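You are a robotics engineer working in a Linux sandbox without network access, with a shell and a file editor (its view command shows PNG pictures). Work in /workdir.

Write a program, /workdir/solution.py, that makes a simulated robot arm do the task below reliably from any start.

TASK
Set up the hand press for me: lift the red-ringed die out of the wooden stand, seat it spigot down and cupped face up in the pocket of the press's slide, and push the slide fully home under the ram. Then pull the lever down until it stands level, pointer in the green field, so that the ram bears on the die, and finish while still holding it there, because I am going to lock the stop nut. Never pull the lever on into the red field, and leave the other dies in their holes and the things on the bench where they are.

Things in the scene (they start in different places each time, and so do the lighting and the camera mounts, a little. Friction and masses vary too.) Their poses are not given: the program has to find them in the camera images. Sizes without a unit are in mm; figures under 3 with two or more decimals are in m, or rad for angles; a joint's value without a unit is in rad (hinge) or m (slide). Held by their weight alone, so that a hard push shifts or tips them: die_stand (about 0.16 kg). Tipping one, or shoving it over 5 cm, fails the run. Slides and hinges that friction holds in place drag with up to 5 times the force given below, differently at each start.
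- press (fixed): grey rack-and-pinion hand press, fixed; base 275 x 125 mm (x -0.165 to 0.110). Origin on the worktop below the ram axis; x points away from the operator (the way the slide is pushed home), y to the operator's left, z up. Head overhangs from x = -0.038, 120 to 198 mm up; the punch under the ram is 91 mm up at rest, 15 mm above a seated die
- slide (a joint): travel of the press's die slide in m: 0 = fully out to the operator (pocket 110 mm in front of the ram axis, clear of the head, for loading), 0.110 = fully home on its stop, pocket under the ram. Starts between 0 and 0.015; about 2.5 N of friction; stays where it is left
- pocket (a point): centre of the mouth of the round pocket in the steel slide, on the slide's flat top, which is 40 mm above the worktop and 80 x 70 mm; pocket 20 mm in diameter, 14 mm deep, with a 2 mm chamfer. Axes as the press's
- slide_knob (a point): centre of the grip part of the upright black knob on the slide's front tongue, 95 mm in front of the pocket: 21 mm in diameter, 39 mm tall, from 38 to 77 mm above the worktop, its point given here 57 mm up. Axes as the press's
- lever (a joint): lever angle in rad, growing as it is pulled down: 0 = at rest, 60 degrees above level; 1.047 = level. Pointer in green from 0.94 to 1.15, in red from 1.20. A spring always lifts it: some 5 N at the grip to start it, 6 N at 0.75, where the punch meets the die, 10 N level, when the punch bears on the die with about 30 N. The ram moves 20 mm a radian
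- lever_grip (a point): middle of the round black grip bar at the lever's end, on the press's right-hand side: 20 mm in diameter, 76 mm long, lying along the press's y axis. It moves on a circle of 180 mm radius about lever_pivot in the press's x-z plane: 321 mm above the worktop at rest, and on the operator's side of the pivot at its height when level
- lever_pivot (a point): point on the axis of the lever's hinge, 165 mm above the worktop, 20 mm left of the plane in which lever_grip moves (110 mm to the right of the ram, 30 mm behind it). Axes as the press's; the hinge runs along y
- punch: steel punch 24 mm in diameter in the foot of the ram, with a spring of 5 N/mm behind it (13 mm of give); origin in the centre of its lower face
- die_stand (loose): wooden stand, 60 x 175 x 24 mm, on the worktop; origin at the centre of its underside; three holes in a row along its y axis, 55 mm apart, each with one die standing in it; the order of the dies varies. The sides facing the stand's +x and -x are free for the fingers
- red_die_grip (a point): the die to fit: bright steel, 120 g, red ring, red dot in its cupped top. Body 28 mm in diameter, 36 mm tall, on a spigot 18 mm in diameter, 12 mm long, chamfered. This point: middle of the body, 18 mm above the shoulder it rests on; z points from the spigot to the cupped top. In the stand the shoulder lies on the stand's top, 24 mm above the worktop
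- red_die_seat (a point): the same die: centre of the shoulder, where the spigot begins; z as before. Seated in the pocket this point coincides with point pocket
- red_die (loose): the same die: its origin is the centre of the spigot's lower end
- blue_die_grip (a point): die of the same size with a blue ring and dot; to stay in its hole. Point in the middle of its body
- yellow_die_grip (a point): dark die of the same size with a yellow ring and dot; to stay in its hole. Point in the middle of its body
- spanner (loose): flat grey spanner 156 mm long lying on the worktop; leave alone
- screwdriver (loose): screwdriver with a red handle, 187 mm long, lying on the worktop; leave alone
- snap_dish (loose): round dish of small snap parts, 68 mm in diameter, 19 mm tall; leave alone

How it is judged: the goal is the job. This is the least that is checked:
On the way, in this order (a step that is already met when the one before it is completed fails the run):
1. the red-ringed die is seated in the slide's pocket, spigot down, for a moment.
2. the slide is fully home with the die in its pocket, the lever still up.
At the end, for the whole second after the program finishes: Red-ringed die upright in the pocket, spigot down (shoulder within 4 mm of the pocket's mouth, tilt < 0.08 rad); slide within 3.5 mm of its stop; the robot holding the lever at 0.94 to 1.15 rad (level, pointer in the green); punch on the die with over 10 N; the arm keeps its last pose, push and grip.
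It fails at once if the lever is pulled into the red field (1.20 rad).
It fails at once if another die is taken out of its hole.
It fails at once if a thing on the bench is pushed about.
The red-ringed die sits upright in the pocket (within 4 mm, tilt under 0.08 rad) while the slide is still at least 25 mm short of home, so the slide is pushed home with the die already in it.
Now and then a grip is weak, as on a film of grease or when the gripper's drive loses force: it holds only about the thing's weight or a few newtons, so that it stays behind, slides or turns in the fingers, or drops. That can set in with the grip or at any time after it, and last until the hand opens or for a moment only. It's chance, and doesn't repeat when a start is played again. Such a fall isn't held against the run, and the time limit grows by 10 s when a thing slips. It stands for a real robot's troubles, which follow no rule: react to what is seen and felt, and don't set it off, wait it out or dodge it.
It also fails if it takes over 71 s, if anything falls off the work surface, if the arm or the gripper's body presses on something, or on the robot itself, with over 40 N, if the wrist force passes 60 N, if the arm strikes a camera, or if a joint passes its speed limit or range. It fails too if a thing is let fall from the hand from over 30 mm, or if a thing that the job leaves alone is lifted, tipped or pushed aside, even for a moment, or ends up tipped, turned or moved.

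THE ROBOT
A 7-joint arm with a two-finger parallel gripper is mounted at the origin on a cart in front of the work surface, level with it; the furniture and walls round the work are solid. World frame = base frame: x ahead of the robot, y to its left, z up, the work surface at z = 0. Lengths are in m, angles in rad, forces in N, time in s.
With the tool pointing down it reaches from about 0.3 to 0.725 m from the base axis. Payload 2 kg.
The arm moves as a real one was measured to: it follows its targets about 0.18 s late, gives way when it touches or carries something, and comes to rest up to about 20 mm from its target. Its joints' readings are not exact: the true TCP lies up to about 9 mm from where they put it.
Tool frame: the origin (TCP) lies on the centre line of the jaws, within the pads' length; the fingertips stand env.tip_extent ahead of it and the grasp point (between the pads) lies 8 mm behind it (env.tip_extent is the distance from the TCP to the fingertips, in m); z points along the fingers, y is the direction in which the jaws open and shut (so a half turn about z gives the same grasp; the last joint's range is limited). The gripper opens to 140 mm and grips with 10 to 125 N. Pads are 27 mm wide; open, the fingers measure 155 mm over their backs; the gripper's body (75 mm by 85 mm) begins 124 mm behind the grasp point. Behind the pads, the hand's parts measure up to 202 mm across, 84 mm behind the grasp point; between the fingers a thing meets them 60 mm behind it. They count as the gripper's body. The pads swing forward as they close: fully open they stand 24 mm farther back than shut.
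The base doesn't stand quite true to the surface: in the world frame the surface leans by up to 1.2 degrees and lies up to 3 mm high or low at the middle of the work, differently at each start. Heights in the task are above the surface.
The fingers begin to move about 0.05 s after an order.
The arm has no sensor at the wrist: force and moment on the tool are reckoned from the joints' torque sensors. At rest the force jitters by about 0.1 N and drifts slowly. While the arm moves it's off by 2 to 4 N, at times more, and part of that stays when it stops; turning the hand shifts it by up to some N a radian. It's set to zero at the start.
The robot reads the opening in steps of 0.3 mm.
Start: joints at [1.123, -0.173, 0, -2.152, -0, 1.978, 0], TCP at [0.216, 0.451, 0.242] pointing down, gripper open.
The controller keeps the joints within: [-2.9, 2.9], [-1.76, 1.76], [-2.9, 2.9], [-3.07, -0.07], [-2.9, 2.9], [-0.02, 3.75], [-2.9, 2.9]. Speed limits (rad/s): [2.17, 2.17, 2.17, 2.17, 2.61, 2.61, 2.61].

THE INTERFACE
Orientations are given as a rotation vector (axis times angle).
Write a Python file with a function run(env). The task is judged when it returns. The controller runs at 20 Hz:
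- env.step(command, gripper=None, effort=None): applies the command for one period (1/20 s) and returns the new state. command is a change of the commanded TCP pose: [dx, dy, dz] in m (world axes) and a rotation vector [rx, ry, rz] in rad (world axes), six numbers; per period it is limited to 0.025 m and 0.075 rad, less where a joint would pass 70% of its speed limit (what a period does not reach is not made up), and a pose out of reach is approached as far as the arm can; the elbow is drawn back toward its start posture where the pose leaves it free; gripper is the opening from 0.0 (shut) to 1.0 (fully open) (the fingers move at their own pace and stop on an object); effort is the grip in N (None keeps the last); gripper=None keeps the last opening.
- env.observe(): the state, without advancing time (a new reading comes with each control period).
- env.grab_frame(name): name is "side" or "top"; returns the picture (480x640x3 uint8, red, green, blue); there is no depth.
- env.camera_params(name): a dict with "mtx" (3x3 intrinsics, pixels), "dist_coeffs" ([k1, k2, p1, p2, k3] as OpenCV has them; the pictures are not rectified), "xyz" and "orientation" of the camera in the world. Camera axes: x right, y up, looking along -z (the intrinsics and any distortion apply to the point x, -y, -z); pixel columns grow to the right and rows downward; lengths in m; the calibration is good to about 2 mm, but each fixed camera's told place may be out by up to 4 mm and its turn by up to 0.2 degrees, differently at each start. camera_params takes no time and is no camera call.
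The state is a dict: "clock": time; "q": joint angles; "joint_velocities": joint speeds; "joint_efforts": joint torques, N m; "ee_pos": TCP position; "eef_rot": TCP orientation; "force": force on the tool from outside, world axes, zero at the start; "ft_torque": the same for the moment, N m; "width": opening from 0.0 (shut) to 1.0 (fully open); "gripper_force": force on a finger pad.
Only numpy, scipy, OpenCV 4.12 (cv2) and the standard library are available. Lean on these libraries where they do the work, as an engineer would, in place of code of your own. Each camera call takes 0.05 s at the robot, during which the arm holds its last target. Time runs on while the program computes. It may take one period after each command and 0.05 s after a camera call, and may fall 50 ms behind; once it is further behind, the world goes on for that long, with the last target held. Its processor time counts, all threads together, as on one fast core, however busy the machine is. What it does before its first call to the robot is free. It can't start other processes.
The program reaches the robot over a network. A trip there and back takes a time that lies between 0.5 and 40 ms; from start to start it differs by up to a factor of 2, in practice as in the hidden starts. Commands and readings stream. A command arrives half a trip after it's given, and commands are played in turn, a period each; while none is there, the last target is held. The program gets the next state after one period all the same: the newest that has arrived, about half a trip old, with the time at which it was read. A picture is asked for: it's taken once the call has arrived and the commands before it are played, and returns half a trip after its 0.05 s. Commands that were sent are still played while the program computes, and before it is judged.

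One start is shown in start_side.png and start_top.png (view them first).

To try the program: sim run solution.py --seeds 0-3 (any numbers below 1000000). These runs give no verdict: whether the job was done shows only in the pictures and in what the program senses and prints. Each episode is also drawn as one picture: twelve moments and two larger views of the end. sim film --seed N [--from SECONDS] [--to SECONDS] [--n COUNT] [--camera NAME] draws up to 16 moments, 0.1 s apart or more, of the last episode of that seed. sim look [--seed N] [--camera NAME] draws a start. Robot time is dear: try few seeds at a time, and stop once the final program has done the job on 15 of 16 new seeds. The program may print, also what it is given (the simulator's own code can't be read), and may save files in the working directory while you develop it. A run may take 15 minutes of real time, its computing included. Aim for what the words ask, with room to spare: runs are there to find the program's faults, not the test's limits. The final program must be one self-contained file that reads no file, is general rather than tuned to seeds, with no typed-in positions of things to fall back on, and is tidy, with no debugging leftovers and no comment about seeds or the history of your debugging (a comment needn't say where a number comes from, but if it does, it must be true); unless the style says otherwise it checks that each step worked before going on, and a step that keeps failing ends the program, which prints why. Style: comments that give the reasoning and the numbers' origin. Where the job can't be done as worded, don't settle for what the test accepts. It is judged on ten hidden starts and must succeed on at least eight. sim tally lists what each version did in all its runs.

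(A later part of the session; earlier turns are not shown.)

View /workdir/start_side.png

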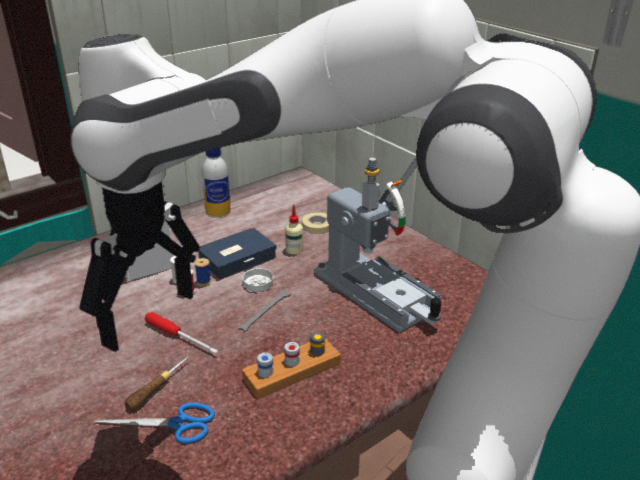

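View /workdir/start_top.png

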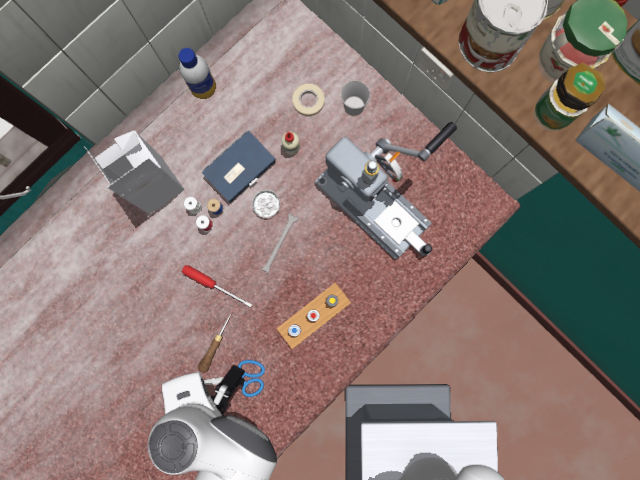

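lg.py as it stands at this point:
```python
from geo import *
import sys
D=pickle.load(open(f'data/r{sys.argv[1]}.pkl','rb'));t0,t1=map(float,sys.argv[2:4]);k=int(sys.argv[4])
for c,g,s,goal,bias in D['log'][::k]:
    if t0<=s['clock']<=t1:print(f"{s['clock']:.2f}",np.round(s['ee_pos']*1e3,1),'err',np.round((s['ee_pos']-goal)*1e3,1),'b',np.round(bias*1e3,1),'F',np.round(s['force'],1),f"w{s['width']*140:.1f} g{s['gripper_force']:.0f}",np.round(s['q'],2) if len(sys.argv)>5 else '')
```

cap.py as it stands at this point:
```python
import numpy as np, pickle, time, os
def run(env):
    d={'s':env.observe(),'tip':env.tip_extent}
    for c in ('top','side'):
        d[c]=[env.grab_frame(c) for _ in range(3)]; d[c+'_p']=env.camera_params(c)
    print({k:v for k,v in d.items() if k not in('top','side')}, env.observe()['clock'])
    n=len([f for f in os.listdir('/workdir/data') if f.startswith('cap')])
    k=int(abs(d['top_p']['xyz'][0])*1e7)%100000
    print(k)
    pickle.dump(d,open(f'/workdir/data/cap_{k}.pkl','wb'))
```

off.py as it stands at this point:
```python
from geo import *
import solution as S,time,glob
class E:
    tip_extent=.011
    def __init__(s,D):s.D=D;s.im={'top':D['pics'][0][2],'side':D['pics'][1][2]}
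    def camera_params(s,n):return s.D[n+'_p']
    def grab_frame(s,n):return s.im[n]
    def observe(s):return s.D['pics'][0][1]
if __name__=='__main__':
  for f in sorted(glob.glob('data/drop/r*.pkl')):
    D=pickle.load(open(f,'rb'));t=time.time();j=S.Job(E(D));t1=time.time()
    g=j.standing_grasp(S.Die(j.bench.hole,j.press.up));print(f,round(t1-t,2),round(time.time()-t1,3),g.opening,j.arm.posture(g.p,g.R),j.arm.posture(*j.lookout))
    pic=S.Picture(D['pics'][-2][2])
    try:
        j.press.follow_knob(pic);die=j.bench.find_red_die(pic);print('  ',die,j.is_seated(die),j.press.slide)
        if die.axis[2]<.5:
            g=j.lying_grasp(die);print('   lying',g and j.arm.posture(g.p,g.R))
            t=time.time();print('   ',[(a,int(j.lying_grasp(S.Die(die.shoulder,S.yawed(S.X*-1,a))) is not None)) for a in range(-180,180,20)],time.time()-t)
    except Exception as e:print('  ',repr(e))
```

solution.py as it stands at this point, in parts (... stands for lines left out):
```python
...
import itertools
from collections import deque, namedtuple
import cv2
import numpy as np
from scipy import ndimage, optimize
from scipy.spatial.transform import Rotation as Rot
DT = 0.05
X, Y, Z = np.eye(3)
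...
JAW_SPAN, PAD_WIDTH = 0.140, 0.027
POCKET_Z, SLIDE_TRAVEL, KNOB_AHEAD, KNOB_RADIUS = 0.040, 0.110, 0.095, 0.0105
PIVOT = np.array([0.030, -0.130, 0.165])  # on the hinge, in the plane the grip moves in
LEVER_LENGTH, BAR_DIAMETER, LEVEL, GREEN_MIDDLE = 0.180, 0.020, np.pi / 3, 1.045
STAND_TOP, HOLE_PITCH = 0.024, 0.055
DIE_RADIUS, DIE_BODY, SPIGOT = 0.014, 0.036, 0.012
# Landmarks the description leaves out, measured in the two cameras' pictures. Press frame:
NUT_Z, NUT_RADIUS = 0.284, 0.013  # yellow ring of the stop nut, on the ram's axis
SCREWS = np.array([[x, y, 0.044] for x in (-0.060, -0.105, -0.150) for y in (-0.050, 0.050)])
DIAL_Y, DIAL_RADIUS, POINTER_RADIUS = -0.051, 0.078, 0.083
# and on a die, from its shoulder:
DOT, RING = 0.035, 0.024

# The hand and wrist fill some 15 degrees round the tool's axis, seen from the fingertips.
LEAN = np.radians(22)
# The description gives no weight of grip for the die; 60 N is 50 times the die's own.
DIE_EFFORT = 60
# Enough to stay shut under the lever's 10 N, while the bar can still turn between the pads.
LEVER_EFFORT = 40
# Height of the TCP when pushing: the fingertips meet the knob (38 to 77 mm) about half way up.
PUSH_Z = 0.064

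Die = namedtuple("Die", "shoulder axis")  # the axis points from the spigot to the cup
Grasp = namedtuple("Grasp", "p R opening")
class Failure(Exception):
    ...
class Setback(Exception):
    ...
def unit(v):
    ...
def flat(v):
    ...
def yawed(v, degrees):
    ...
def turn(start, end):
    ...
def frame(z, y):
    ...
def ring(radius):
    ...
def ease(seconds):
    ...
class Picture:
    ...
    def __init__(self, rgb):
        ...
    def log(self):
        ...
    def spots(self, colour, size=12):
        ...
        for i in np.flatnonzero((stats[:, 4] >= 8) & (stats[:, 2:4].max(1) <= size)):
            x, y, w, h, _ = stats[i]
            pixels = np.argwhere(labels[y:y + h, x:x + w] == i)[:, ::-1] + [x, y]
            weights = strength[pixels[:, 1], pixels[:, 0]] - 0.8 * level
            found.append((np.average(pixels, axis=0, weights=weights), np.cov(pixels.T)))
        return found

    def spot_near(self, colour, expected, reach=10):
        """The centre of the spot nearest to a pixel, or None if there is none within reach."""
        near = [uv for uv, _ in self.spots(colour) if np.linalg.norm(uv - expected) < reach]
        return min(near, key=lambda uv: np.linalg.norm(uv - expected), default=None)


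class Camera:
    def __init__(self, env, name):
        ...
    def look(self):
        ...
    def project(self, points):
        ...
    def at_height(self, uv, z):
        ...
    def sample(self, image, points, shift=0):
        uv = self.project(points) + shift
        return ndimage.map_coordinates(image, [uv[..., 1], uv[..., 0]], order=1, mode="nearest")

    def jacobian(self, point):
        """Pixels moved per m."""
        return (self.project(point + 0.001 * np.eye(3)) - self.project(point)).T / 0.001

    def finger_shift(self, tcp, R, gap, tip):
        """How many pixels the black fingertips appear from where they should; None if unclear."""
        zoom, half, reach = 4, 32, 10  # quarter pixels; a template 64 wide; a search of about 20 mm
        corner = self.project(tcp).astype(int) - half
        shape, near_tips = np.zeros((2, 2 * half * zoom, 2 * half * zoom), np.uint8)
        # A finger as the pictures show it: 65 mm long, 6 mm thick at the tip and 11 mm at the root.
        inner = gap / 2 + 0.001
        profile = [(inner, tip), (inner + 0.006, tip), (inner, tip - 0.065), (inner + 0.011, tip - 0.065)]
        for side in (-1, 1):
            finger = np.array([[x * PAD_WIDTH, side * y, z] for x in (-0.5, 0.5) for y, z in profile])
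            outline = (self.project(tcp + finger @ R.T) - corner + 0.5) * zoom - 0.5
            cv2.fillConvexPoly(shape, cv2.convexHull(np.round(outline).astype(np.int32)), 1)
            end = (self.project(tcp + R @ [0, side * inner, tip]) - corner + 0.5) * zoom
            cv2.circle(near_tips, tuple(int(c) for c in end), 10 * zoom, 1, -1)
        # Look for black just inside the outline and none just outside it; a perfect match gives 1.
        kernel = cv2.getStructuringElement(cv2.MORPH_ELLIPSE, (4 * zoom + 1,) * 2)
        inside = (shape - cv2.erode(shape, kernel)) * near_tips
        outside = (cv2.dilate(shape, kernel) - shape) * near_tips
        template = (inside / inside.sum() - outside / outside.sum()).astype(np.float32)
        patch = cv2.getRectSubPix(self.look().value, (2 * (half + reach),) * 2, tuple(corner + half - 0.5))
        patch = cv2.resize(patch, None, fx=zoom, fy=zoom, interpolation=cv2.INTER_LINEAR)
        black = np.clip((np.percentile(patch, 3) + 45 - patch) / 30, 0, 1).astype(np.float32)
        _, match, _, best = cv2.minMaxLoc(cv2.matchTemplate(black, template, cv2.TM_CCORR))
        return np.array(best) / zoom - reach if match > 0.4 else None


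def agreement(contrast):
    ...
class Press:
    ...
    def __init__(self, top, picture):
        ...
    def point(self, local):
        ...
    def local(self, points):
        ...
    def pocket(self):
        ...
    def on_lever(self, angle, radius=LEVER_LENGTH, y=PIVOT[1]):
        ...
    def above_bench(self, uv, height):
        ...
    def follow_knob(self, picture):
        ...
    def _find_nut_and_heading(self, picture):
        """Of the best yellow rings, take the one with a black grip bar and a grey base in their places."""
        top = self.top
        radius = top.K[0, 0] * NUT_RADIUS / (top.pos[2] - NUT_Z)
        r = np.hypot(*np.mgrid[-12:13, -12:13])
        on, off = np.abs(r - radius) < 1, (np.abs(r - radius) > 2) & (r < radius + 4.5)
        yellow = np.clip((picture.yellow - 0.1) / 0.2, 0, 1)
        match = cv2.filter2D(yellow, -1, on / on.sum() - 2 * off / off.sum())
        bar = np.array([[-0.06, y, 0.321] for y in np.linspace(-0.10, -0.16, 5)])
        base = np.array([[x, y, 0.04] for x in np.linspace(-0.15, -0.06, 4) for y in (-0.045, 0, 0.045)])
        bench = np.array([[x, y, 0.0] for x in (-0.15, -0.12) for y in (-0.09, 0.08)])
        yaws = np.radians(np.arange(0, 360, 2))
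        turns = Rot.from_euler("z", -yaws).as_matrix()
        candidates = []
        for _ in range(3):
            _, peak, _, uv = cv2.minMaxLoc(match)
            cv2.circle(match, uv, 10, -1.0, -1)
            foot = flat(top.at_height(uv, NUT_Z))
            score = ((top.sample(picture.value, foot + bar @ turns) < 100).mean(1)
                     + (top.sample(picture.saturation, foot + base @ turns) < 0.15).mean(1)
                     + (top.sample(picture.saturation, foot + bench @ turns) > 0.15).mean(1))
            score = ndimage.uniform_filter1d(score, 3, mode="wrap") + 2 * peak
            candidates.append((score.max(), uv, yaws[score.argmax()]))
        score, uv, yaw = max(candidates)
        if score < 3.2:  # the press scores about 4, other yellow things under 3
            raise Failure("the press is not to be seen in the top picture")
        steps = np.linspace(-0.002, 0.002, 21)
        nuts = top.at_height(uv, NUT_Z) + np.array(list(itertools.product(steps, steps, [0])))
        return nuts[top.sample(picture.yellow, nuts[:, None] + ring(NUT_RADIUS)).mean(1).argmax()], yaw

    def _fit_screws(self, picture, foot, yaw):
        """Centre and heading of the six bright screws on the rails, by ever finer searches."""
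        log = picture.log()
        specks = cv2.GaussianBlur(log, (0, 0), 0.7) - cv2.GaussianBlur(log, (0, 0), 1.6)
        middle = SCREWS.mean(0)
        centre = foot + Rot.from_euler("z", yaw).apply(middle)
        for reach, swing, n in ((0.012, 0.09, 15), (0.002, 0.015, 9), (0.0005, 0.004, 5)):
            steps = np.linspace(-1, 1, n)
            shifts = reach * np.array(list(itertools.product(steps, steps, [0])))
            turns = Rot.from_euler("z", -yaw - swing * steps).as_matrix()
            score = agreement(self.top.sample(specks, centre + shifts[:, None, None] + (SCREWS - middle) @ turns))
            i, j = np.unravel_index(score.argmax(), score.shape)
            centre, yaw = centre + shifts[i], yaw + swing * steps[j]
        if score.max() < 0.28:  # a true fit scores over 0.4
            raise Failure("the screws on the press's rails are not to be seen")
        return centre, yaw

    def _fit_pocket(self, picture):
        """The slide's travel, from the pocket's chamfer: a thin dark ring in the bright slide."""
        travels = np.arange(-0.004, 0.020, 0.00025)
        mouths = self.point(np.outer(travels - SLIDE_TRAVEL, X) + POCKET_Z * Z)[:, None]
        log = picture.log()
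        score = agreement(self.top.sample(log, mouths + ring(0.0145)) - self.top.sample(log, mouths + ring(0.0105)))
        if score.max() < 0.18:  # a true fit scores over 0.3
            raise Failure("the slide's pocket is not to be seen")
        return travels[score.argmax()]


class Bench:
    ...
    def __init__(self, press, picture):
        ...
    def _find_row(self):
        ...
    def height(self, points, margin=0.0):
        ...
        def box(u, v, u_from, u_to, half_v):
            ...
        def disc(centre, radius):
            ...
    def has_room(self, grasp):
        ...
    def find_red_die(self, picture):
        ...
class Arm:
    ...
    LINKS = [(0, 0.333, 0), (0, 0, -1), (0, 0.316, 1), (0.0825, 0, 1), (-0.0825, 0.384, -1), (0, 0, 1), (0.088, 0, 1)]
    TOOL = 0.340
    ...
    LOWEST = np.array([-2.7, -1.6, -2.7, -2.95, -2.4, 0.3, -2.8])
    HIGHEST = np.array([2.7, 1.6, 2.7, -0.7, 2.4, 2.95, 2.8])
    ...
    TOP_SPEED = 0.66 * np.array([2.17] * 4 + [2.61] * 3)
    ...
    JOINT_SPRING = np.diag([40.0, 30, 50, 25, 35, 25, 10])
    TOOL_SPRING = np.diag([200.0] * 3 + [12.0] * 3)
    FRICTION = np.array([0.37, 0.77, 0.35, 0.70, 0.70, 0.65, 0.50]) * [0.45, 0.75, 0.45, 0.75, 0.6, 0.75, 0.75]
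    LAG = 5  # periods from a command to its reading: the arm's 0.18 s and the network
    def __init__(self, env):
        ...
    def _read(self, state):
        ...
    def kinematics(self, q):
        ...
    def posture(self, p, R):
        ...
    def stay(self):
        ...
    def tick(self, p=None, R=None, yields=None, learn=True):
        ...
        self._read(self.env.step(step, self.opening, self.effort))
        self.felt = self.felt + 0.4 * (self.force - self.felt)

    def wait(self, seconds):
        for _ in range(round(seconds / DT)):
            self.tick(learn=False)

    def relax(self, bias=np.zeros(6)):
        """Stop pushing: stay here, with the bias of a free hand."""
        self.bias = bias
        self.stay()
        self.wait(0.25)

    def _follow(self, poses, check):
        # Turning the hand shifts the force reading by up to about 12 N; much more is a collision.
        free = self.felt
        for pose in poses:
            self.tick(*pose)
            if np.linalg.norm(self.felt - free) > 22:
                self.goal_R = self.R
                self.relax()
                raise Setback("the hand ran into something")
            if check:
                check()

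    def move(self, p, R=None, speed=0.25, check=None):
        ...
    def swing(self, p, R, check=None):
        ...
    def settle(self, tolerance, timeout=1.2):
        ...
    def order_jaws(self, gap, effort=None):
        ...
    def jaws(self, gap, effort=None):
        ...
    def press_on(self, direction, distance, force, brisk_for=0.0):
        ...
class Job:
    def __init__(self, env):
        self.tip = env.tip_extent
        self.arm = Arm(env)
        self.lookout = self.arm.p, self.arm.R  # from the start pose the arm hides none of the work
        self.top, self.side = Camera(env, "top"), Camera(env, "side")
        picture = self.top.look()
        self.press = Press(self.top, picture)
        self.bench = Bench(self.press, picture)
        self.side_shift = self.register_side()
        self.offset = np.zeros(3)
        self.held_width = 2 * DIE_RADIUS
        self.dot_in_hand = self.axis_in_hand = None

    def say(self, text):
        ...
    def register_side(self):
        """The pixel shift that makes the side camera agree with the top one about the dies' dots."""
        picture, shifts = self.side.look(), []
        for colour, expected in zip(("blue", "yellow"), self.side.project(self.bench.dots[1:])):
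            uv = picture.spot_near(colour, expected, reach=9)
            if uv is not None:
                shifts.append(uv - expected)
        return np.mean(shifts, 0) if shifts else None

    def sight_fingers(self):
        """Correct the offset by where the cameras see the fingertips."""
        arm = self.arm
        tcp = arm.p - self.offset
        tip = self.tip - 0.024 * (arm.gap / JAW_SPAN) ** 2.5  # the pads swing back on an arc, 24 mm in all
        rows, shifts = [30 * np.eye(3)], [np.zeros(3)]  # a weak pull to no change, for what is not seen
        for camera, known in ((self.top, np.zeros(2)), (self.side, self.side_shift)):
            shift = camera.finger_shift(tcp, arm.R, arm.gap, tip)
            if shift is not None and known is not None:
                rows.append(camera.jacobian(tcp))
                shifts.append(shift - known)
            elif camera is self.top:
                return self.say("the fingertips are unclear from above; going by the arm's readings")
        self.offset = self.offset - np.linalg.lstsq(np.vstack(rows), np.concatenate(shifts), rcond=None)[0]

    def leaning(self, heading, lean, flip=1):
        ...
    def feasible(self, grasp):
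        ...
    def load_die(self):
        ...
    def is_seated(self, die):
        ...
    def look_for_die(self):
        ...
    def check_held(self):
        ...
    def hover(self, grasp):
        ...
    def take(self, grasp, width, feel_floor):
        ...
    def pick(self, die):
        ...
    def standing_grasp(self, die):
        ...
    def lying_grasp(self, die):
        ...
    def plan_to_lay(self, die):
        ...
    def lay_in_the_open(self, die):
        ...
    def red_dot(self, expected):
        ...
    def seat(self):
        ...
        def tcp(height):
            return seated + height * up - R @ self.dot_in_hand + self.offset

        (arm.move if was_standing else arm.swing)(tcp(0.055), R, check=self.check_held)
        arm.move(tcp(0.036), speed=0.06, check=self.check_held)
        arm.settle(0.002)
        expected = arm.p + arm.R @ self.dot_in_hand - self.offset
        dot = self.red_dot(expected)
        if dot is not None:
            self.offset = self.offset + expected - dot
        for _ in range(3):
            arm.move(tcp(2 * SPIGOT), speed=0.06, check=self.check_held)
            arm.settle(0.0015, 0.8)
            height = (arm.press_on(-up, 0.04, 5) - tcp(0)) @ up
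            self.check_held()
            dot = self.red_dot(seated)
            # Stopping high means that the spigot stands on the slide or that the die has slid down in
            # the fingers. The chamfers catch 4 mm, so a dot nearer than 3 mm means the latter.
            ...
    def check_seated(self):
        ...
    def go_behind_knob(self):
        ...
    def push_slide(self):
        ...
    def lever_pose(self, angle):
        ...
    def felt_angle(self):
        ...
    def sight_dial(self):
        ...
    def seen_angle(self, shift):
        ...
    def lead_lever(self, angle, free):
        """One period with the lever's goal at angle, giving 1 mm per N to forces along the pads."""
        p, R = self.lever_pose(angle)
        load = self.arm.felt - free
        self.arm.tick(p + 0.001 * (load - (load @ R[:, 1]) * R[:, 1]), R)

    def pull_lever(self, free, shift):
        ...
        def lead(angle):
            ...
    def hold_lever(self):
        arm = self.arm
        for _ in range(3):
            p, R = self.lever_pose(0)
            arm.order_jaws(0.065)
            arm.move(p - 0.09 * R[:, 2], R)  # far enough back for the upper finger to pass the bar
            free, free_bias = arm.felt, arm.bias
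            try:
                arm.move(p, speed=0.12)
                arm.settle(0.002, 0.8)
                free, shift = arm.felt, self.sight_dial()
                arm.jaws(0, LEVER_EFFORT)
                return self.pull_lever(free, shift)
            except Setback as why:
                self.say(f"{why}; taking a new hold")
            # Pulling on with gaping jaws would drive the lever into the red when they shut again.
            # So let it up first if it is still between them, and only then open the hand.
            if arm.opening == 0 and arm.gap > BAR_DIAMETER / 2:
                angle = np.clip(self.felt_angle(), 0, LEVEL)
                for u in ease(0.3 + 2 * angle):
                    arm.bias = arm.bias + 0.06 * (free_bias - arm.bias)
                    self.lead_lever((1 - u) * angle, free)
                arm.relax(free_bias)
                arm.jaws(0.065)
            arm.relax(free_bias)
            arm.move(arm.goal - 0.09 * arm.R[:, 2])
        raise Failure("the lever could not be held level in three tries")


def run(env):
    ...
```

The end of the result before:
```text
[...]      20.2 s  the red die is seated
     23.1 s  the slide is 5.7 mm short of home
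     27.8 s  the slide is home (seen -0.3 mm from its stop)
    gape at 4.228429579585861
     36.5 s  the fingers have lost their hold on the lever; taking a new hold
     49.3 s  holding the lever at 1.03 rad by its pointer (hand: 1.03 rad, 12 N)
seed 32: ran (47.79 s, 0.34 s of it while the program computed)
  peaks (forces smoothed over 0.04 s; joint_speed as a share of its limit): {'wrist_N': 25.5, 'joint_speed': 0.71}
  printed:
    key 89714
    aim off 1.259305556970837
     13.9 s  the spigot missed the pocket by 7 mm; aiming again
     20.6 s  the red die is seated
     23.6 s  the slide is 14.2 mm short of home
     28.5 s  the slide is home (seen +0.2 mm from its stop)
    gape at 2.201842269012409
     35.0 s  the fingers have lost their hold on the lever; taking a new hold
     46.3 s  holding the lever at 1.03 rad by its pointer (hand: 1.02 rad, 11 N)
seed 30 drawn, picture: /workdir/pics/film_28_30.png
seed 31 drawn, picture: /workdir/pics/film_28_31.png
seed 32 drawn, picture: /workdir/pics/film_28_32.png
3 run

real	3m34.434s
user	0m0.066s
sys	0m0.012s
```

```bash
cd /workdir; python3 lg.py 89532 36 41 3; echo; python3 lg.py 89532 47 50 4;echo;  python3 lg.py 89532 3 8 3
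```

```text
36.07 [ 660.5 -100.   168. ] err [ 3.   0.2 11.7] b [  7.6 -29.2 -24.2] F [-3.5  0.6 10.3] w18.7 g39 
36.22 [ 660.6 -100.   165.3] err [2.  0.4 9.7] b [  7.2 -29.3 -26.1] F [-3.9 -0.8 10.5] w18.7 g40 
36.37 [ 660.4 -100.1  163.9] err [0.4 1.1 8.8] b [  6.7 -29.4 -27.8] F [ 0.4 -1.2 10.4] w18.7 g40 
36.52 [ 658.2 -102.8  156.8] err [-1.  -0.9 -4.1] b [  7.2 -28.5 -27.3] F [-3.7 -3.5  7.2] w49.3 g3 
36.67 [ 655.7 -104.3  150.7] err [ -5.1  -3.4 -12.1] b [  9.9 -26.  -21.6] F [-5.  -3.2  6.1] w70.1 g3 
36.82 [ 658.1 -103.   155.4] err [ -3.   -1.2 -14.5] b [ 12.  -24.1 -16. ] F [-1.7 -3.3  5.2] w70.1 g3 
36.97 [ 660.3 -101.7  165.4] err [ -1.6  -0.8 -14.4] b [ 13.5 -22.6 -11.9] F [-3.8 -2.9  2.8] w70.1 g2 
37.12 [662.7 -99.7 178.2] err [ -3.2  -0.1 -13. ] b [ 14.6 -21.7  -9.1] F [ 3.6 -3.   1. ] w70.1 g3 
37.27 [665.7 -97.8 190. ] err [ -2.1  -1.2 -16.3] b [ 15.3 -21.   -7.1] F [ 0.3 -3.   1.4] w52.0 g2 
37.42 [670.7 -94.2 203.6] err [ -5.8  -0.5 -16.4] b [ 15.9 -20.5  -5.5] F [-3.9 -2.   2.3] w19.3 g39 
37.57 [672.7 -92.5 213.1] err [ -5.9  -4.1 -25.6] b [ 16.4 -20.   -3.9] F [ 3.5 -3.3 -2.4] w19.0 g39 
37.72 [676.2 -90.2 224.3] err [-12.7  -6.7 -28.6] b [ 17.  -19.5  -2.3] F [-5.9 -4.1 -1.4] w19.0 g39 
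37.87 [682.5 -85.4 240.7] err [-13.2  -8.8 -27.5] b [ 17.6 -19.   -0.7] F [-0.6 -5.  -2.4] w19.0 g39 
38.02 [691.2 -79.1 259.2] err [-13.9  -8.7 -21. ] b [ 18.1 -18.6   0.4] F [-6.3 -4.5  0.7] w19.0 g39 
38.17 [699.8 -72.6 274. ] err [-13.1  -8.9 -16.7] b [ 18.5 -18.3   1.3] F [ 4.4 -4.1 -5.4] w19.0 g39 
38.32 [708.3 -66.7 285.4] err [-13.3  -8.4 -12.1] b [ 18.9 -18.    1.9] F [-5.8 -4.8  0.2] w19.0 g39 
38.47 [715.9 -60.9 294.6] err [-12.   -7.1  -7.5] b [ 19.2 -17.7   2.4] F [ 0.8 -4.6 -3. ] w18.7 g39 
38.62 [722.7 -55.8 300.8] err [-7.2 -4.8 -6. ] b [ 19.7 -17.4   2.8] F [-3.1 -5.4  0.1] w18.7 g40 
38.77 [727.4 -52.4 304.8] err [-4.9 -2.1 -2.2] b [ 20.1 -17.2   3. ] F [-2.6 -5.3  0.5] w18.7 g40 
38.92 [730.1 -50.4 306.8] err [2.7 2.  2. ] b [ 19.7 -16.6   4.1] F [-2.9 -5.4 -1.1] w18.7 g39 
39.07 [730.  -50.4 306.7] err [2.7 2.  1.9] b [ 19.7 -16.6   4.1] F [-3.2 -5.1 -0.2] w18.7 g40 
39.22 [729.9 -50.9 306.6] err [2.6 1.5 1.8] b [ 19.7 -16.6   4.1] F [-3.5 -4.7 -1.4] w49.6 g0 
39.37 [729.9 -51.6 306.6] err [2.5 0.8 1.8] b [ 19.7 -16.6   4.1] F [-4.  -4.6 -0. ] w65.1 g0 
39.52 [729.9 -51.6 306.5] err [-0.  0. -0.] b [ 19.7 -16.6   4.1] F [-3.7 -4.7  0.1] w65.1 g0 
39.67 [729.9 -51.7 306.6] err [-0. -0. -0.] b [ 19.7 -16.6   4.1] F [-3.9 -4.6  0.6] w65.1 g0 
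39.82 [729.4 -51.3 306.3] err [  8.9   4.9 -11.8] b [ 19.7 -16.6   4.1] F [-2.8 -5.   0.2] w65.1 g0 
39.97 [725.1 -52.  309.5] err [ 26.1  14.7 -35.3] b [ 19.9 -16.7   4.2] F [-1.9 -2.5 -3.5] w65.1 g0 
40.12 [713.9 -61.1 330.8] err [ 33.8  14.7 -37.4] b [ 19.8 -16.8   4.3] F [-0.7 -3.6 -2.1] w65.1 g0 
40.27 [695.6 -73.6 364.6] err [19.8  4.3 -8.9] b [ 19.6 -16.8   4.3] F [-2.7 -4.6 -1.3] w65.1 g0 
40.42 [683.1 -79.8 386.1] err [ 6.8 -3.  12.1] b [ 18.7 -16.6   3.5] F [-2.5 -4.5  0.4] w65.1 g0 
40.57 [677.4 -76.3 382.4] err [ 0.5 -0.8  7.9] b [ 17.7 -16.5   0.9] F [-1.6 -4.3 -1.1] w65.1 g0 
40.72 [675.2 -72.9 373.4] err [-2.  2. -1.] b [ 17.7 -16.8  -0.1] F [-1.3 -2.6 -2.1] w65.1 g0 
40.87 [675.3 -71.7 369.2] err [-5.6  1.5 -0.6] b [ 18.  -17.5   0.5] F [-1.9 -5.1 -2.1] w65.1 g0 

47.18 [ 662.8 -100.   166.1] err [ 2.1  2.  11.1] b [  6.1 -27.4 -27.2] F [-3.3 -2.7 10.4] w18.7 g40 
47.38 [ 662.6 -100.1  165. ] err [ 0.9  3.  10. ] b [  5.4 -27.7 -30. ] F [ 1.6 -3.3 10.7] w18.7 g41 
47.58 [ 662.4 -100.3  163.2] err [1.7 1.9 8.1] b [  4.8 -28.3 -32.6] F [ 0.1 -2.4 11.4] w18.7 g41 
47.86 [ 662.4 -100.4  161.4] err [1.3 1.3 6.9] b [  4.7 -29.  -34.6] F [-3.3 -1.6 11.1] w18.7 g41 
48.06 [ 662.2 -100.6  160.1] err [0.4 1.  6.1] b [  4.6 -29.5 -36.2] F [-0.9 -1.6 11.5] w18.7 g41 
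48.33 [ 662.1 -100.7  158.5] err [1.  1.  4.6] b [  4.2 -29.8 -37.6] F [-0.9 -1.6 11.4] w18.7 g41 
48.52 [ 662.1 -100.8  157.6] err [1.8 1.1 3.2] b [  4.  -30.  -38.7] F [-1.3 -1.6 10.5] w18.7 g41 
48.73 [ 662.1 -100.7  157.3] err [1.  1.4 3.1] b [  3.6 -30.3 -39.6] F [-2.8 -2.7 10.6] w18.7 g41 
49.00 [ 662.  -100.8  156.8] err [0.5 1.7 2.4] b [  3.3 -30.6 -40.4] F [-2.8 -2.5 12.1] w18.7 g41 
49.20 [ 662.  -100.8  156.6] err [0.7 1.4 2.1] b [  3.1 -31.  -41. ] F [-1.1 -1.7 11.3] w18.7 g41 

3.11 [344.1 304.5  93.6] err [-2.4  0.4  0.4] b [2.8 0.  1.9] F [-1.4 -2.3 -0.2] w59.9 g0 
3.26 [344.9 304.4  93.8] err [-1.6  0.3  0.6] b [ 3.3 -0.1  1.8] F [-2.  -2.   0.4] w59.9 g0 
3.55 [346.2 304.   93.9] err [-0.6  0.1  1.1] b [ 3.5 -0.1  1.6] F [-0.6 -2.5 -0.2] w59.9 g0 
3.70 [346.6 303.8  93.5] err [-1.7  0.4  2.4] b [ 3.5 -0.1  1.5] F [-0.1 -2.5  0. ] w59.9 g0 
3.85 [347.1 303.7  91.2] err [-2.3  0.7  1.3] b [ 3.5 -0.1  1.4] F [-0.3 -3.4 -0. ] w59.9 g0 
4.00 [348.1 303.3  89.6] err [-1.4  0.3 -0.2] b [ 3.7 -0.1  1.6] F [-0.5 -3.8  0.1] w59.9 g0 
4.15 [348.6 302.8  89.6] err [-0.9 -0.2  0.8] b [ 3.9 -0.1  1.7] F [-0.4 -3.3  0.6] w59.9 g0 
4.30 [349.4 303.2  89.3] err [-0.3  0.1  5.6] b [ 4.1 -0.1  1.7] F [-0.4 -2.4  1.3] w59.9 g0 
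4.45 [349.2 303.3  85.3] err [-0.6  0.2 10.2] b [ 4.1 -0.1  1.7] F [-1.5 -2.8  1.1] w59.9 g0 
4.60 [349.  303.   77.8] err [-1.  -0.2 13. ] b [ 4.2 -0.2  1.8] F [-3.1 -3.7 -0.3] w59.9 g0 
4.75 [349.6 303.   68.2] err [-0.5 -0.3 13.8] b [ 4.2 -0.1  1.9] F [-1.2 -2.3  0.4] w59.9 g0 
4.90 [350.2 303.3  57.5] err [-0.  -0.1 11.6] b [ 4.3 -0.1  1.9] F [-1.3 -2.7  2.4] w59.9 g0 
5.05 [350.4 303.4  47.5] err [ 0.1 -0.1  6.7] b [ 4.2 -0.1  1.9] F [-1.4 -2.7 -0.1] w59.9 g0 
5.20 [350.2 303.3  40.6] err [-0.1 -0.2  0.8] b [ 4.2 -0.1  2.1] F [-2.3 -4.1  0.8] w59.9 g0 
5.35 [350.4 302.8  39.6] err [ 0.1 -0.7 -0.1] b [ 4.2 -0.1  2.3] F [-0.8 -4.7  1.7] w59.9 g0 
5.50 [350.7 302.9  39.8] err [ 0.3 -0.5 -0. ] b [ 4.2 -0.1  2.3] F [-2.8 -6.2  3.1] w29.5 g1 
5.65 [351.  303.3  40.1] err [ 0.7 -0.1  0.3] b [ 4.2 -0.1  2.3] F [-1.9 -3.4  1.7] w25.1 g59 
5.80 [351.1 303.3  40.1] err [ 0.1 -0.  -2.7] b [ 4.2 -0.1  2.3] F [-1.5 -2.5  1.4] w25.1 g59 
5.95 [351.7 302.7  40.2] err [  0.8  -0.5 -10.1] b [ 4.2 -0.   2.3] F [-1.4 -2.6 -1.6] w25.1 g59 
6.10 [352.5 303.2  42.5] err [  1.9   0.1 -19.1] b [4.  0.  2.7] F [-1.  -2.3 -3.4] w25.1 g59 
6.25 [352.8 302.8  51.3] err [  2.3  -0.2 -23.7] b [3.8 0.  3.4] F [-1.4 -1.5 -1.8] w25.1 g59 
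6.40 [353.5 302.5  66.8] err [  3.3  -0.3 -21.7] b [3.6 0.1 3.9] F [-2.1 -2.1 -1.7] w25.1 g59 
6.55 [354.3 303.2  83.5] err [  4.3   0.4 -16.4] b [3.3 0.1 4.1] F [-1.4 -2.3 -1.5] w25.1 g59 
6.70 [353.9 303.1  96.3] err [  4.    0.4 -11.1] b [2.9 0.1 4.2] F [-1.3 -2.4 -1.1] w25.1 g59 
6.85 [353.  302.  104.5] err [ 3.2 -0.6 -5.6] b [2.4 0.1 4.2] F [-1.4 -3.9 -0.2] w25.1 g59 
7.00 [352.7 301.5 108.6] err [ 0.7  1.1 -1.5] b [1.8 0.3 4.4] F [-1.2 -2.1 -1.5] w25.1 g59 
7.15 [353.  301.5 109.1] err [-5.6  7.8 -1.1] b [1.2 0.5 4.6] F [-1.2 -1.5 -2. ] w25.1 g59 
7.30 [354.9 298.5 108.2] err [-14.4  15.9  -2.1] b [1.  0.4 4.8] F [-1.7 -2.8 -1.6] w25.1 g59 
7.45 [364.9 290.5 107.7] err [-18.9  22.8  -2.8] b [1.2 0.1 5. ] F [-2.2 -0.8 -1.9] w25.1 g59 
7.60 [381.6 275.4 108. ] err [-20.   25.9  -2.6] b [ 1.1 -0.1  5.2] F [-1.  -0.8 -1.1] w25.1 g59 
7.75 [399.8 256.4 108.6] err [-22.3  28.   -2.2] b [ 1.  -0.2  5.3] F [-1.2 -1.8  0.1] w25.1 g59 
7.90 [419.2 235.6 109.3] err [-25.6  30.4  -1.8] b [ 0.8 -0.2  5.3] F [-1.5 -2.2 -0.6] w25.1 g59
```

```bash
cd /workdir; python3 - <<'E'
s=open('solution.py').read()
def rep(a,b):
    global s
    assert s.count(a)==1,a
    s=s.replace(a,b)
rep('''        """One period with the lever's goal at angle, giving 1 mm per N to forces along the pads."""
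        p, R = self.lever_pose(angle)
        load = self.arm.felt - free
        self.arm.tick(p + 0.001 * (load - (load @ R[:, 1]) * R[:, 1]), R)
''','''        """One period with the lever's goal at angle; free is the force reading of the empty hand."""
        p, R = self.lever_pose(angle)
        # Give 1 mm per N to forces along the pads, so that hand and hinge do not fight over the arc.
        # Smoothed over half a second: with the arm's lag, a quicker answer would chatter.
        load = self.arm.felt - free
        self.give += 0.1 * (0.001 * (load - (load @ R[:, 1]) * R[:, 1]) - self.give)
        self.arm.tick(p + self.give, R)
''')
rep('''        self.dot_in_hand = self.axis_in_hand = None
''','''        self.dot_in_hand = self.axis_in_hand = self.give = None
''')
rep('''            free, free_bias = arm.felt, arm.bias
''','''            free, free_bias, self.give = arm.felt, arm.bias, np.zeros(3)
''')
rep("def relax(self, bias=np.zeros(6)):","def relax(self, bias):");rep("self.relax()","self.relax(np.zeros(6))")
rep("# The description gives no weight of grip for the die; 60 N is 50 times the die's own.","# Firm enough for the die not to shift when it is pressed into the pocket; steel takes no harm.")
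rep("# The hand and wrist fill some 15 degrees round the tool's axis, seen from the fingertips.","# Seen from the fingertips, hand and wrist fill some 15 degrees round the tool's axis: lean by more.")
rep("The chamfers catch 4 mm,","The chamfers catch about 4 mm,")
open('solution.py','w').write(s)
E
mkdir -p data/st; cat > cap.py <<'E'
import pickle
def run(env):
    s=env.observe();d=dict(pics=[(c,s,env.grab_frame(c)) for c in('top','side')],top_p=env.camera_params('top'),side_p=env.camera_params('side'))
    pickle.dump(d,open(f"/workdir/data/st/{int(abs(d['top_p']['xyz'][0])*1e7)%100000}.pkl",'wb'))
E
sim run cap.py --seeds 100-135 | tail -1
cat > o4.py <<'E'
import re,types,sys
src=open('solution.py').read()
src=re.sub(r'\n( +)(if score.max\(\) < )',r'\n\1print(round(float(score.max()),2),end=" ")\n\1\2',src).replace("        score, uv, yaw = max(candidates)\n","        score, uv, yaw = max(candidates);print(sorted(round(float(c[0]),1) for c in candidates)[1:],end=' ')\n")
m=types.ModuleType('solution');exec(src,m.__dict__);sys.modules['solution']=m
from off import *
for f in sorted(glob.glob('data/st/*.pkl')):
    D=pickle.load(open(f,'rb'));print(f[8:-4].rjust(5),end=' ')
    try:
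        j=S.Job(E(D));P=j.press;s0=P.slide;P.follow_knob(j.bench.first);g=j.standing_grasp(S.Die(j.bench.hole,P.up))
        qs=[j.arm.posture(*j.lever_pose(a)) for a in(0,.5,1.047)]
        print(f'slide {s0*1e3:.1f} {(P.slide-s0)*1e3:+.1f} yaw {np.degrees(np.arctan2(P.ahead[1],P.ahead[0])):.0f} tilt {np.degrees(np.arccos(P.up[2])):.1f}',P.origin[:2].round(2),j.side_shift.round(1),g.opening,round(g.R[:,1]@j.bench.row,2),j.arm.posture(g.p,g.R)[6].round(2),[q is not None for q in qs].count(True),np.median(j.bench.first.value))
    except Exception as e:print(repr(e))
E
python3 o4.py
```

```text
36 run
11271 [2.6, 4.2] 0.46 0.38 0.95 slide 0.5 +0.3 yaw 28 tilt 1.1 [0.65 0.15] [4.7 0.3] 0.06 -0.0 2.28 3 158.0
13051 [2.6, 4.1] 0.41 0.36 1.02 slide 8.8 +0.0 yaw 41 tilt 1.0 [0.68 0.09] [-1.8 -2.9] 0.06 -0.0 2.1 3 152.0
13105 [2.4, 4.2] 0.47 0.39 0.97 slide 5.0 -0.5 yaw 39 tilt 1.2 [0.7  0.11] [ 0.5 -0.7] 0.06 -0.0 2.07 3 160.0
 1685 [2.6, 4.2] 0.44 0.36 0.91 slide 3.0 -0.3 yaw 37 tilt 0.8 [0.69 0.12] [ 1.4 -3.1] 0.06 -0.0 2.34 3 155.0
18551 [2.2, 3.9] 0.39 0.39 0.68 slide 8.0 -0.8 yaw 46 tilt 0.5 [0.65 0.15] [ 1.2 -1.5] 0.06 0.0 2.27 3 159.0
18858 [2.4, 4.3] 0.45 0.37 1.01 slide 12.8 +0.3 yaw 44 tilt 0.7 [0.66 0.11] [0.7 3.6] 0.06 -0.0 2.09 3 164.0
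28701 [2.4, 4.3] 0.45 0.37 0.98 slide 5.0 -0.5 yaw 43 tilt 1.0 [0.7  0.12] [-2.8  2.3] 0.06 -0.0 2.22 3 168.0
30374 [2.4, 4.1] 0.47 0.38 0.93 slide 11.0 -0.3 yaw 30 tilt 0.4 [0.7  0.14] [0.1 1.4] 0.06 0.0 2.15 3 156.0
34089 [2.4, 4.2] 0.44 0.36 0.92 slide 8.5 -0.3 yaw 40 tilt 0.9 [0.69 0.08] [-4.6  1.4] 0.06 -0.0 2.04 3 159.0
35616 [2.4, 4.1] 0.44 0.28 0.79 slide 9.3 +0.8 yaw 33 tilt 0.9 [0.65 0.13] [3.5 5.4] 0.06 0.0 2.04 3 156.0
39539 [2.4, 4.3] 0.41 0.35 0.81 slide 3.0 -0.5 yaw 47 tilt 1.2 [0.67 0.1 ] [-3.6 -2.1] 0.06 -0.0 2.04 3 172.0
41038 [2.9, 4.2] 0.47 0.4 0.89 slide 2.0 +0.0 yaw 31 tilt 0.8 [0.68 0.09] [ 4.3 -0.2] 0.06 -0.0 2.12 3 158.0
42184 [2.5, 4.1] 0.41 0.37 0.73 slide 13.3 +0.5 yaw 28 tilt 0.5 [0.69 0.12] [-3.6  1.4] 0.06 -0.0 2.19 3 156.0
44742 [2.3, 4.1] 0.45 0.38 0.93 slide 1.8 +0.3 yaw 46 tilt 0.9 [0.64 0.15] [-1.3 -1.5] 0.06 0.0 2.16 3 166.0
48489 [2.4, 4.0] 0.39 0.32 0.83 slide 7.0 +0.0 yaw 39 tilt 0.4 [0.65 0.09] [-0.8  0.4] 0.06 0.0 2.2 3 161.0
48899 [2.4, 4.1] 0.44 0.36 0.95 slide 13.5 -0.8 yaw 45 tilt 0.5 [0.65 0.14] [-4.5  1.7] 0.06 0.0 2.13 3 168.0
 5090 [2.3, 4.2] 0.45 0.32 0.98 slide 8.5 -0.8 yaw 39 tilt 0.1 [0.7  0.12] [2.9 3.8] 0.06 0.0 2.26 3 158.0
52834 [2.4, 4.2] 0.43 0.38 1.01 slide -0.2 -0.3 yaw 44 tilt 0.7 [0.68 0.13] [ 1.4 -0.4] 0.06 0.0 2.23 3 154.0
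56360 [2.4, 4.1] 0.44 0.35 0.84 slide 5.3 +0.8 yaw 45 tilt 0.5 [0.64 0.1 ] [2.5 1. ] 0.06 -0.0 2.22 3 154.0
58914 [2.8, 4.2] 0.44 0.32 1.01 slide 11.3 -0.3 yaw 45 tilt 1.0 [0.66 0.1 ] [-0.5  2.7] 0.06 0.0 2.0 3 152.0
58954 [2.5, 4.1] 0.48 0.36 1.0 slide 7.0 +0.0 yaw 42 tilt 0.5 [0.68 0.12] [-3.9  0.4] 0.06 -0.0 2.24 3 147.0
65055 [2.4, 4.0] 0.45 0.33 0.93 slide 8.5 -0.5 yaw 35 tilt 1.0 [0.67 0.14] [-4.3 -2.8] 0.06 -0.0 2.27 3 166.0
71222 [2.3, 4.0] 0.44 0.36 0.95 slide 10.0 -0.3 yaw 42 tilt 0.9 [0.69 0.14] [-1.1  6.5] 0.06 -0.0 2.18 3 158.0
73509 [2.5, 4.0] 0.48 0.32 1.05 slide 14.0 +1.0 yaw 36 tilt 1.0 [0.7  0.08] [-1.3  0.6] 0.06 0.0 2.34 3 170.0
74034 [2.4, 4.1] 0.47 0.34 1.02 slide 7.8 +0.5 yaw 34 tilt 0.9 [0.69 0.09] [1.9 1.2] 0.06 -0.0 2.23 3 164.0
76344 [2.4, 4.1] 0.41 0.41 1.0 slide 7.5 +0.3 yaw 32 tilt 0.8 [0.69 0.16] [ 3.3 -0.9] 0.06 0.0 2.25 3 152.0
79195 [2.5, 4.3] 0.45 0.34 0.93 slide 10.8 +0.3 yaw 40 tilt 0.6 [0.65 0.09] [ 0.2 -3.9] 0.06 -0.0 2.23 3 169.0
 8065 [2.5, 4.0] 0.45 0.39 0.98 slide 3.0 +0.0 yaw 34 tilt 0.8 [0.69 0.13] [-1.5 -2.4] 0.06 -0.0 2.25 3 158.0
82353 [2.5, 4.0] 0.43 0.35 0.74 slide 1.5 +0.0 yaw 31 tilt 0.3 [0.69 0.12] [ 0.4 -0.4] 0.06 -0.0 2.29 3 157.0
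 8802 [2.4, 4.2] 0.42 0.36 0.96 slide 1.3 +0.8 yaw 36 tilt 0.9 [0.68 0.12] [0.2 1.5] 0.06 0.0 2.22 3 173.0
88210 [2.5, 4.1] 0.43 0.37 1.0 slide 11.3 -0.3 yaw 36 tilt 0.8 [0.67 0.09] [3.4 1.8] 0.06 -0.0 2.01 3 160.0
88476 [2.4, 4.1] 0.41 0.38 0.95 slide 5.3 +0.5 yaw 30 tilt 0.8 [0.69 0.14] [-0.3  1.3] 0.06 -0.0 2.18 3 153.0
89690 [2.4, 4.2] 0.41 0.4 1.0 slide 5.8 -0.8 yaw 37 tilt 0.5 [0.68 0.17] [6.2 1.5] 0.06 -0.0 2.11 3 159.0
93985 [2.4, 3.9] 0.39 0.33 0.77 slide 8.8 +0.5 yaw 39 tilt 0.2 [0.68 0.1 ] [-3.7 -1.1] 0.06 0.0 2.29 3 164.0
95783 [2.5, 4.0] 0.45 0.43 0.98 slide 0.3 +0.5 yaw 31 tilt 0.3 [0.68 0.13] [0.2 0.7] 0.06 0.0 2.17 3 144.0
 9613 [2.3, 4.0] 0.4 0.36 0.74 slide 11.3 +0.3 yaw 31 tilt 0.4 [0.69 0.09] [ 3.2 -3. ] 0.06 0.0 2.02 3 160.0
```

```bash
cd /workdir; python3 - <<'E'
s=open('solution.py').read()
def rep(a,b):
    global s
    assert s.count(a)==1,a
    s=s.replace(a,b)
rep('''    def finger_shift(self, tcp, R, gap, tip):
        """How many pixels the black fingertips appear from where they should; None if unclear."""''','''    def finger_shift(self, tcp, R, gap, tip, known):
        """How many pixels, beyond a known shift, the black fingertips are off; None if unclear."""''')
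rep("        patch = cv2.getRectSubPix(self.look().value, (2 * (half + reach),) * 2, tuple(corner + half - 0.5))","        patch = cv2.getRectSubPix(self.look().value, (2 * (half + reach),) * 2, tuple(corner + half - 0.5 + known))")
rep('''            shift = camera.finger_shift(tcp, arm.R, arm.gap, tip)
            if shift is not None and known is not None:
                rows.append(camera.jacobian(tcp))
                shifts.append(shift - known)
''','''            shift = None if known is None else camera.finger_shift(tcp, arm.R, arm.gap, tip, known)
            if shift is not None:
                rows.append(camera.jacobian(tcp))
                shifts.append(shift)
''')
rep("picture.spot_near(colour, expected, reach=9)","picture.spot_near(colour, expected)")
rep('''    def spot_near(self, colour, expected, reach=10):
        """The centre of the spot nearest to a pixel, or None if there is none within reach."""
        near = [uv for uv, _ in self.spots(colour) if np.linalg.norm(uv - expected) < reach]''','''    def spot_near(self, colour, expected):
        """The centre of the spot nearest to a pixel, or None if there is none within about 22 mm."""
        near = [uv for uv, _ in self.spots(colour) if np.linalg.norm(uv - expected) < 11]''')
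rep("# a true fit scores over 0.4","# a true fit scores 0.4 to 0.5");rep("# a true fit scores over 0.3","# a true fit scores 0.3 to 0.4")
open('solution.py','w').write(s)
E
time sim run solution.py --seeds 200-207
```

```text
seed 200: ran (34.51 s, 0.24 s of it while the program computed)
  peaks (forces smoothed over 0.04 s; joint_speed as a share of its limit): {'wrist_N': 22.66, 'joint_speed': 0.72}
  printed:
     18.7 s  the red die is seated
     22.5 s  the slide is home (seen -0.0 mm from its stop)
     33.1 s  holding the lever at 1.03 rad by its pointer (hand: 1.07 rad, 14 N)
seed 201: ran (32.97 s, 0.05 s of it while the program computed)
  peaks (forces smoothed over 0.04 s; joint_speed as a share of its limit): {'wrist_N': 20.17, 'joint_speed': 0.72}
  printed:
     17.6 s  the red die is seated
     21.8 s  the slide is home (seen +0.2 mm from its stop)
     31.6 s  holding the lever at 1.03 rad by its pointer (hand: 1.02 rad, 14 N)
seed 202: ran (36.23 s, 0.18 s of it while the program computed)
  peaks (forces smoothed over 0.04 s; joint_speed as a share of its limit): {'wrist_N': 19.32, 'joint_speed': 0.71}
  printed:
     20.0 s  the red die is seated
     24.2 s  the slide is home (seen -0.0 mm from its stop)
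     34.8 s  holding the lever at 1.03 rad by its pointer (hand: 1.04 rad, 13 N)
seed 203: ran (32.97 s, 0.22 s of it while the program computed)
  peaks (forces smoothed over 0.04 s; joint_speed as a share of its limit): {'wrist_N': 22.5, 'joint_speed': 0.72}
  printed:
     17.1 s  the red die is seated
     20.9 s  the slide is home (seen +0.2 mm from its stop)
     31.6 s  holding the lever at 1.04 rad by its pointer (hand: 1.06 rad, 15 N)
seed 204: ran (31.83 s)
  peaks (forces smoothed over 0.04 s; joint_speed as a share of its limit): {'wrist_N': 21.12, 'joint_speed': 0.72}
  printed:
     16.3 s  the red die is seated
     20.4 s  the slide is home (seen +0.7 mm from its stop)
     30.4 s  holding the lever at 1.03 rad by its pointer (hand: 1.05 rad, 13 N)
seed 205: ran (32.59 s)
  peaks (forces smoothed over 0.04 s; joint_speed as a share of its limit): {'wrist_N': 22.07, 'joint_speed': 0.72}
  printed:
     17.3 s  the red die is seated
     21.3 s  the slide is home (seen -0.0 mm from its stop)
     31.2 s  holding the lever at 1.03 rad by its pointer (hand: 1.06 rad, 14 N)
seed 206: ran (33.24 s)
  peaks (forces smoothed over 0.04 s; joint_speed as a share of its limit): {'wrist_N': 21.13, 'joint_speed': 0.73}
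  printed:
     17.3 s  the red die is seated
     21.4 s  the slide is home (seen -0.3 mm from its stop)
     31.8 s  holding the lever at 1.03 rad by its pointer (hand: 1.06 rad, 14 N)
seed 207: ran (32.82 s, 0.07 s of it while the program computed)
  peaks (forces smoothed over 0.04 s; joint_speed as a share of its limit): {'wrist_N': 17.13, 'joint_speed': 0.71}
  printed:
     17.1 s  the red die is seated
     20.8 s  the slide is home (seen +0.5 mm from its stop)
     31.4 s  holding the lever at 1.03 rad by its pointer (hand: 1.05 rad, 13 N)
seed 200 drawn, picture: /workdir/pics/film_72_200.png
seed 201 drawn, picture: /workdir/pics/film_72_201.png
seed 202 drawn, picture: /workdir/pics/film_72_202.png
seed 203 drawn, picture: /workdir/pics/film_72_203.png
seed 204 drawn, picture: /workdir/pics/film_72_204.png
seed 205 drawn, picture: /workdir/pics/film_72_205.png
seed 206 drawn, picture: /workdir/pics/film_72_206.png
seed 207 drawn, picture: /workdir/pics/film_72_207.png
8 run

real	4m27.052s
user	0m0.064s
sys	0m0.008s
```

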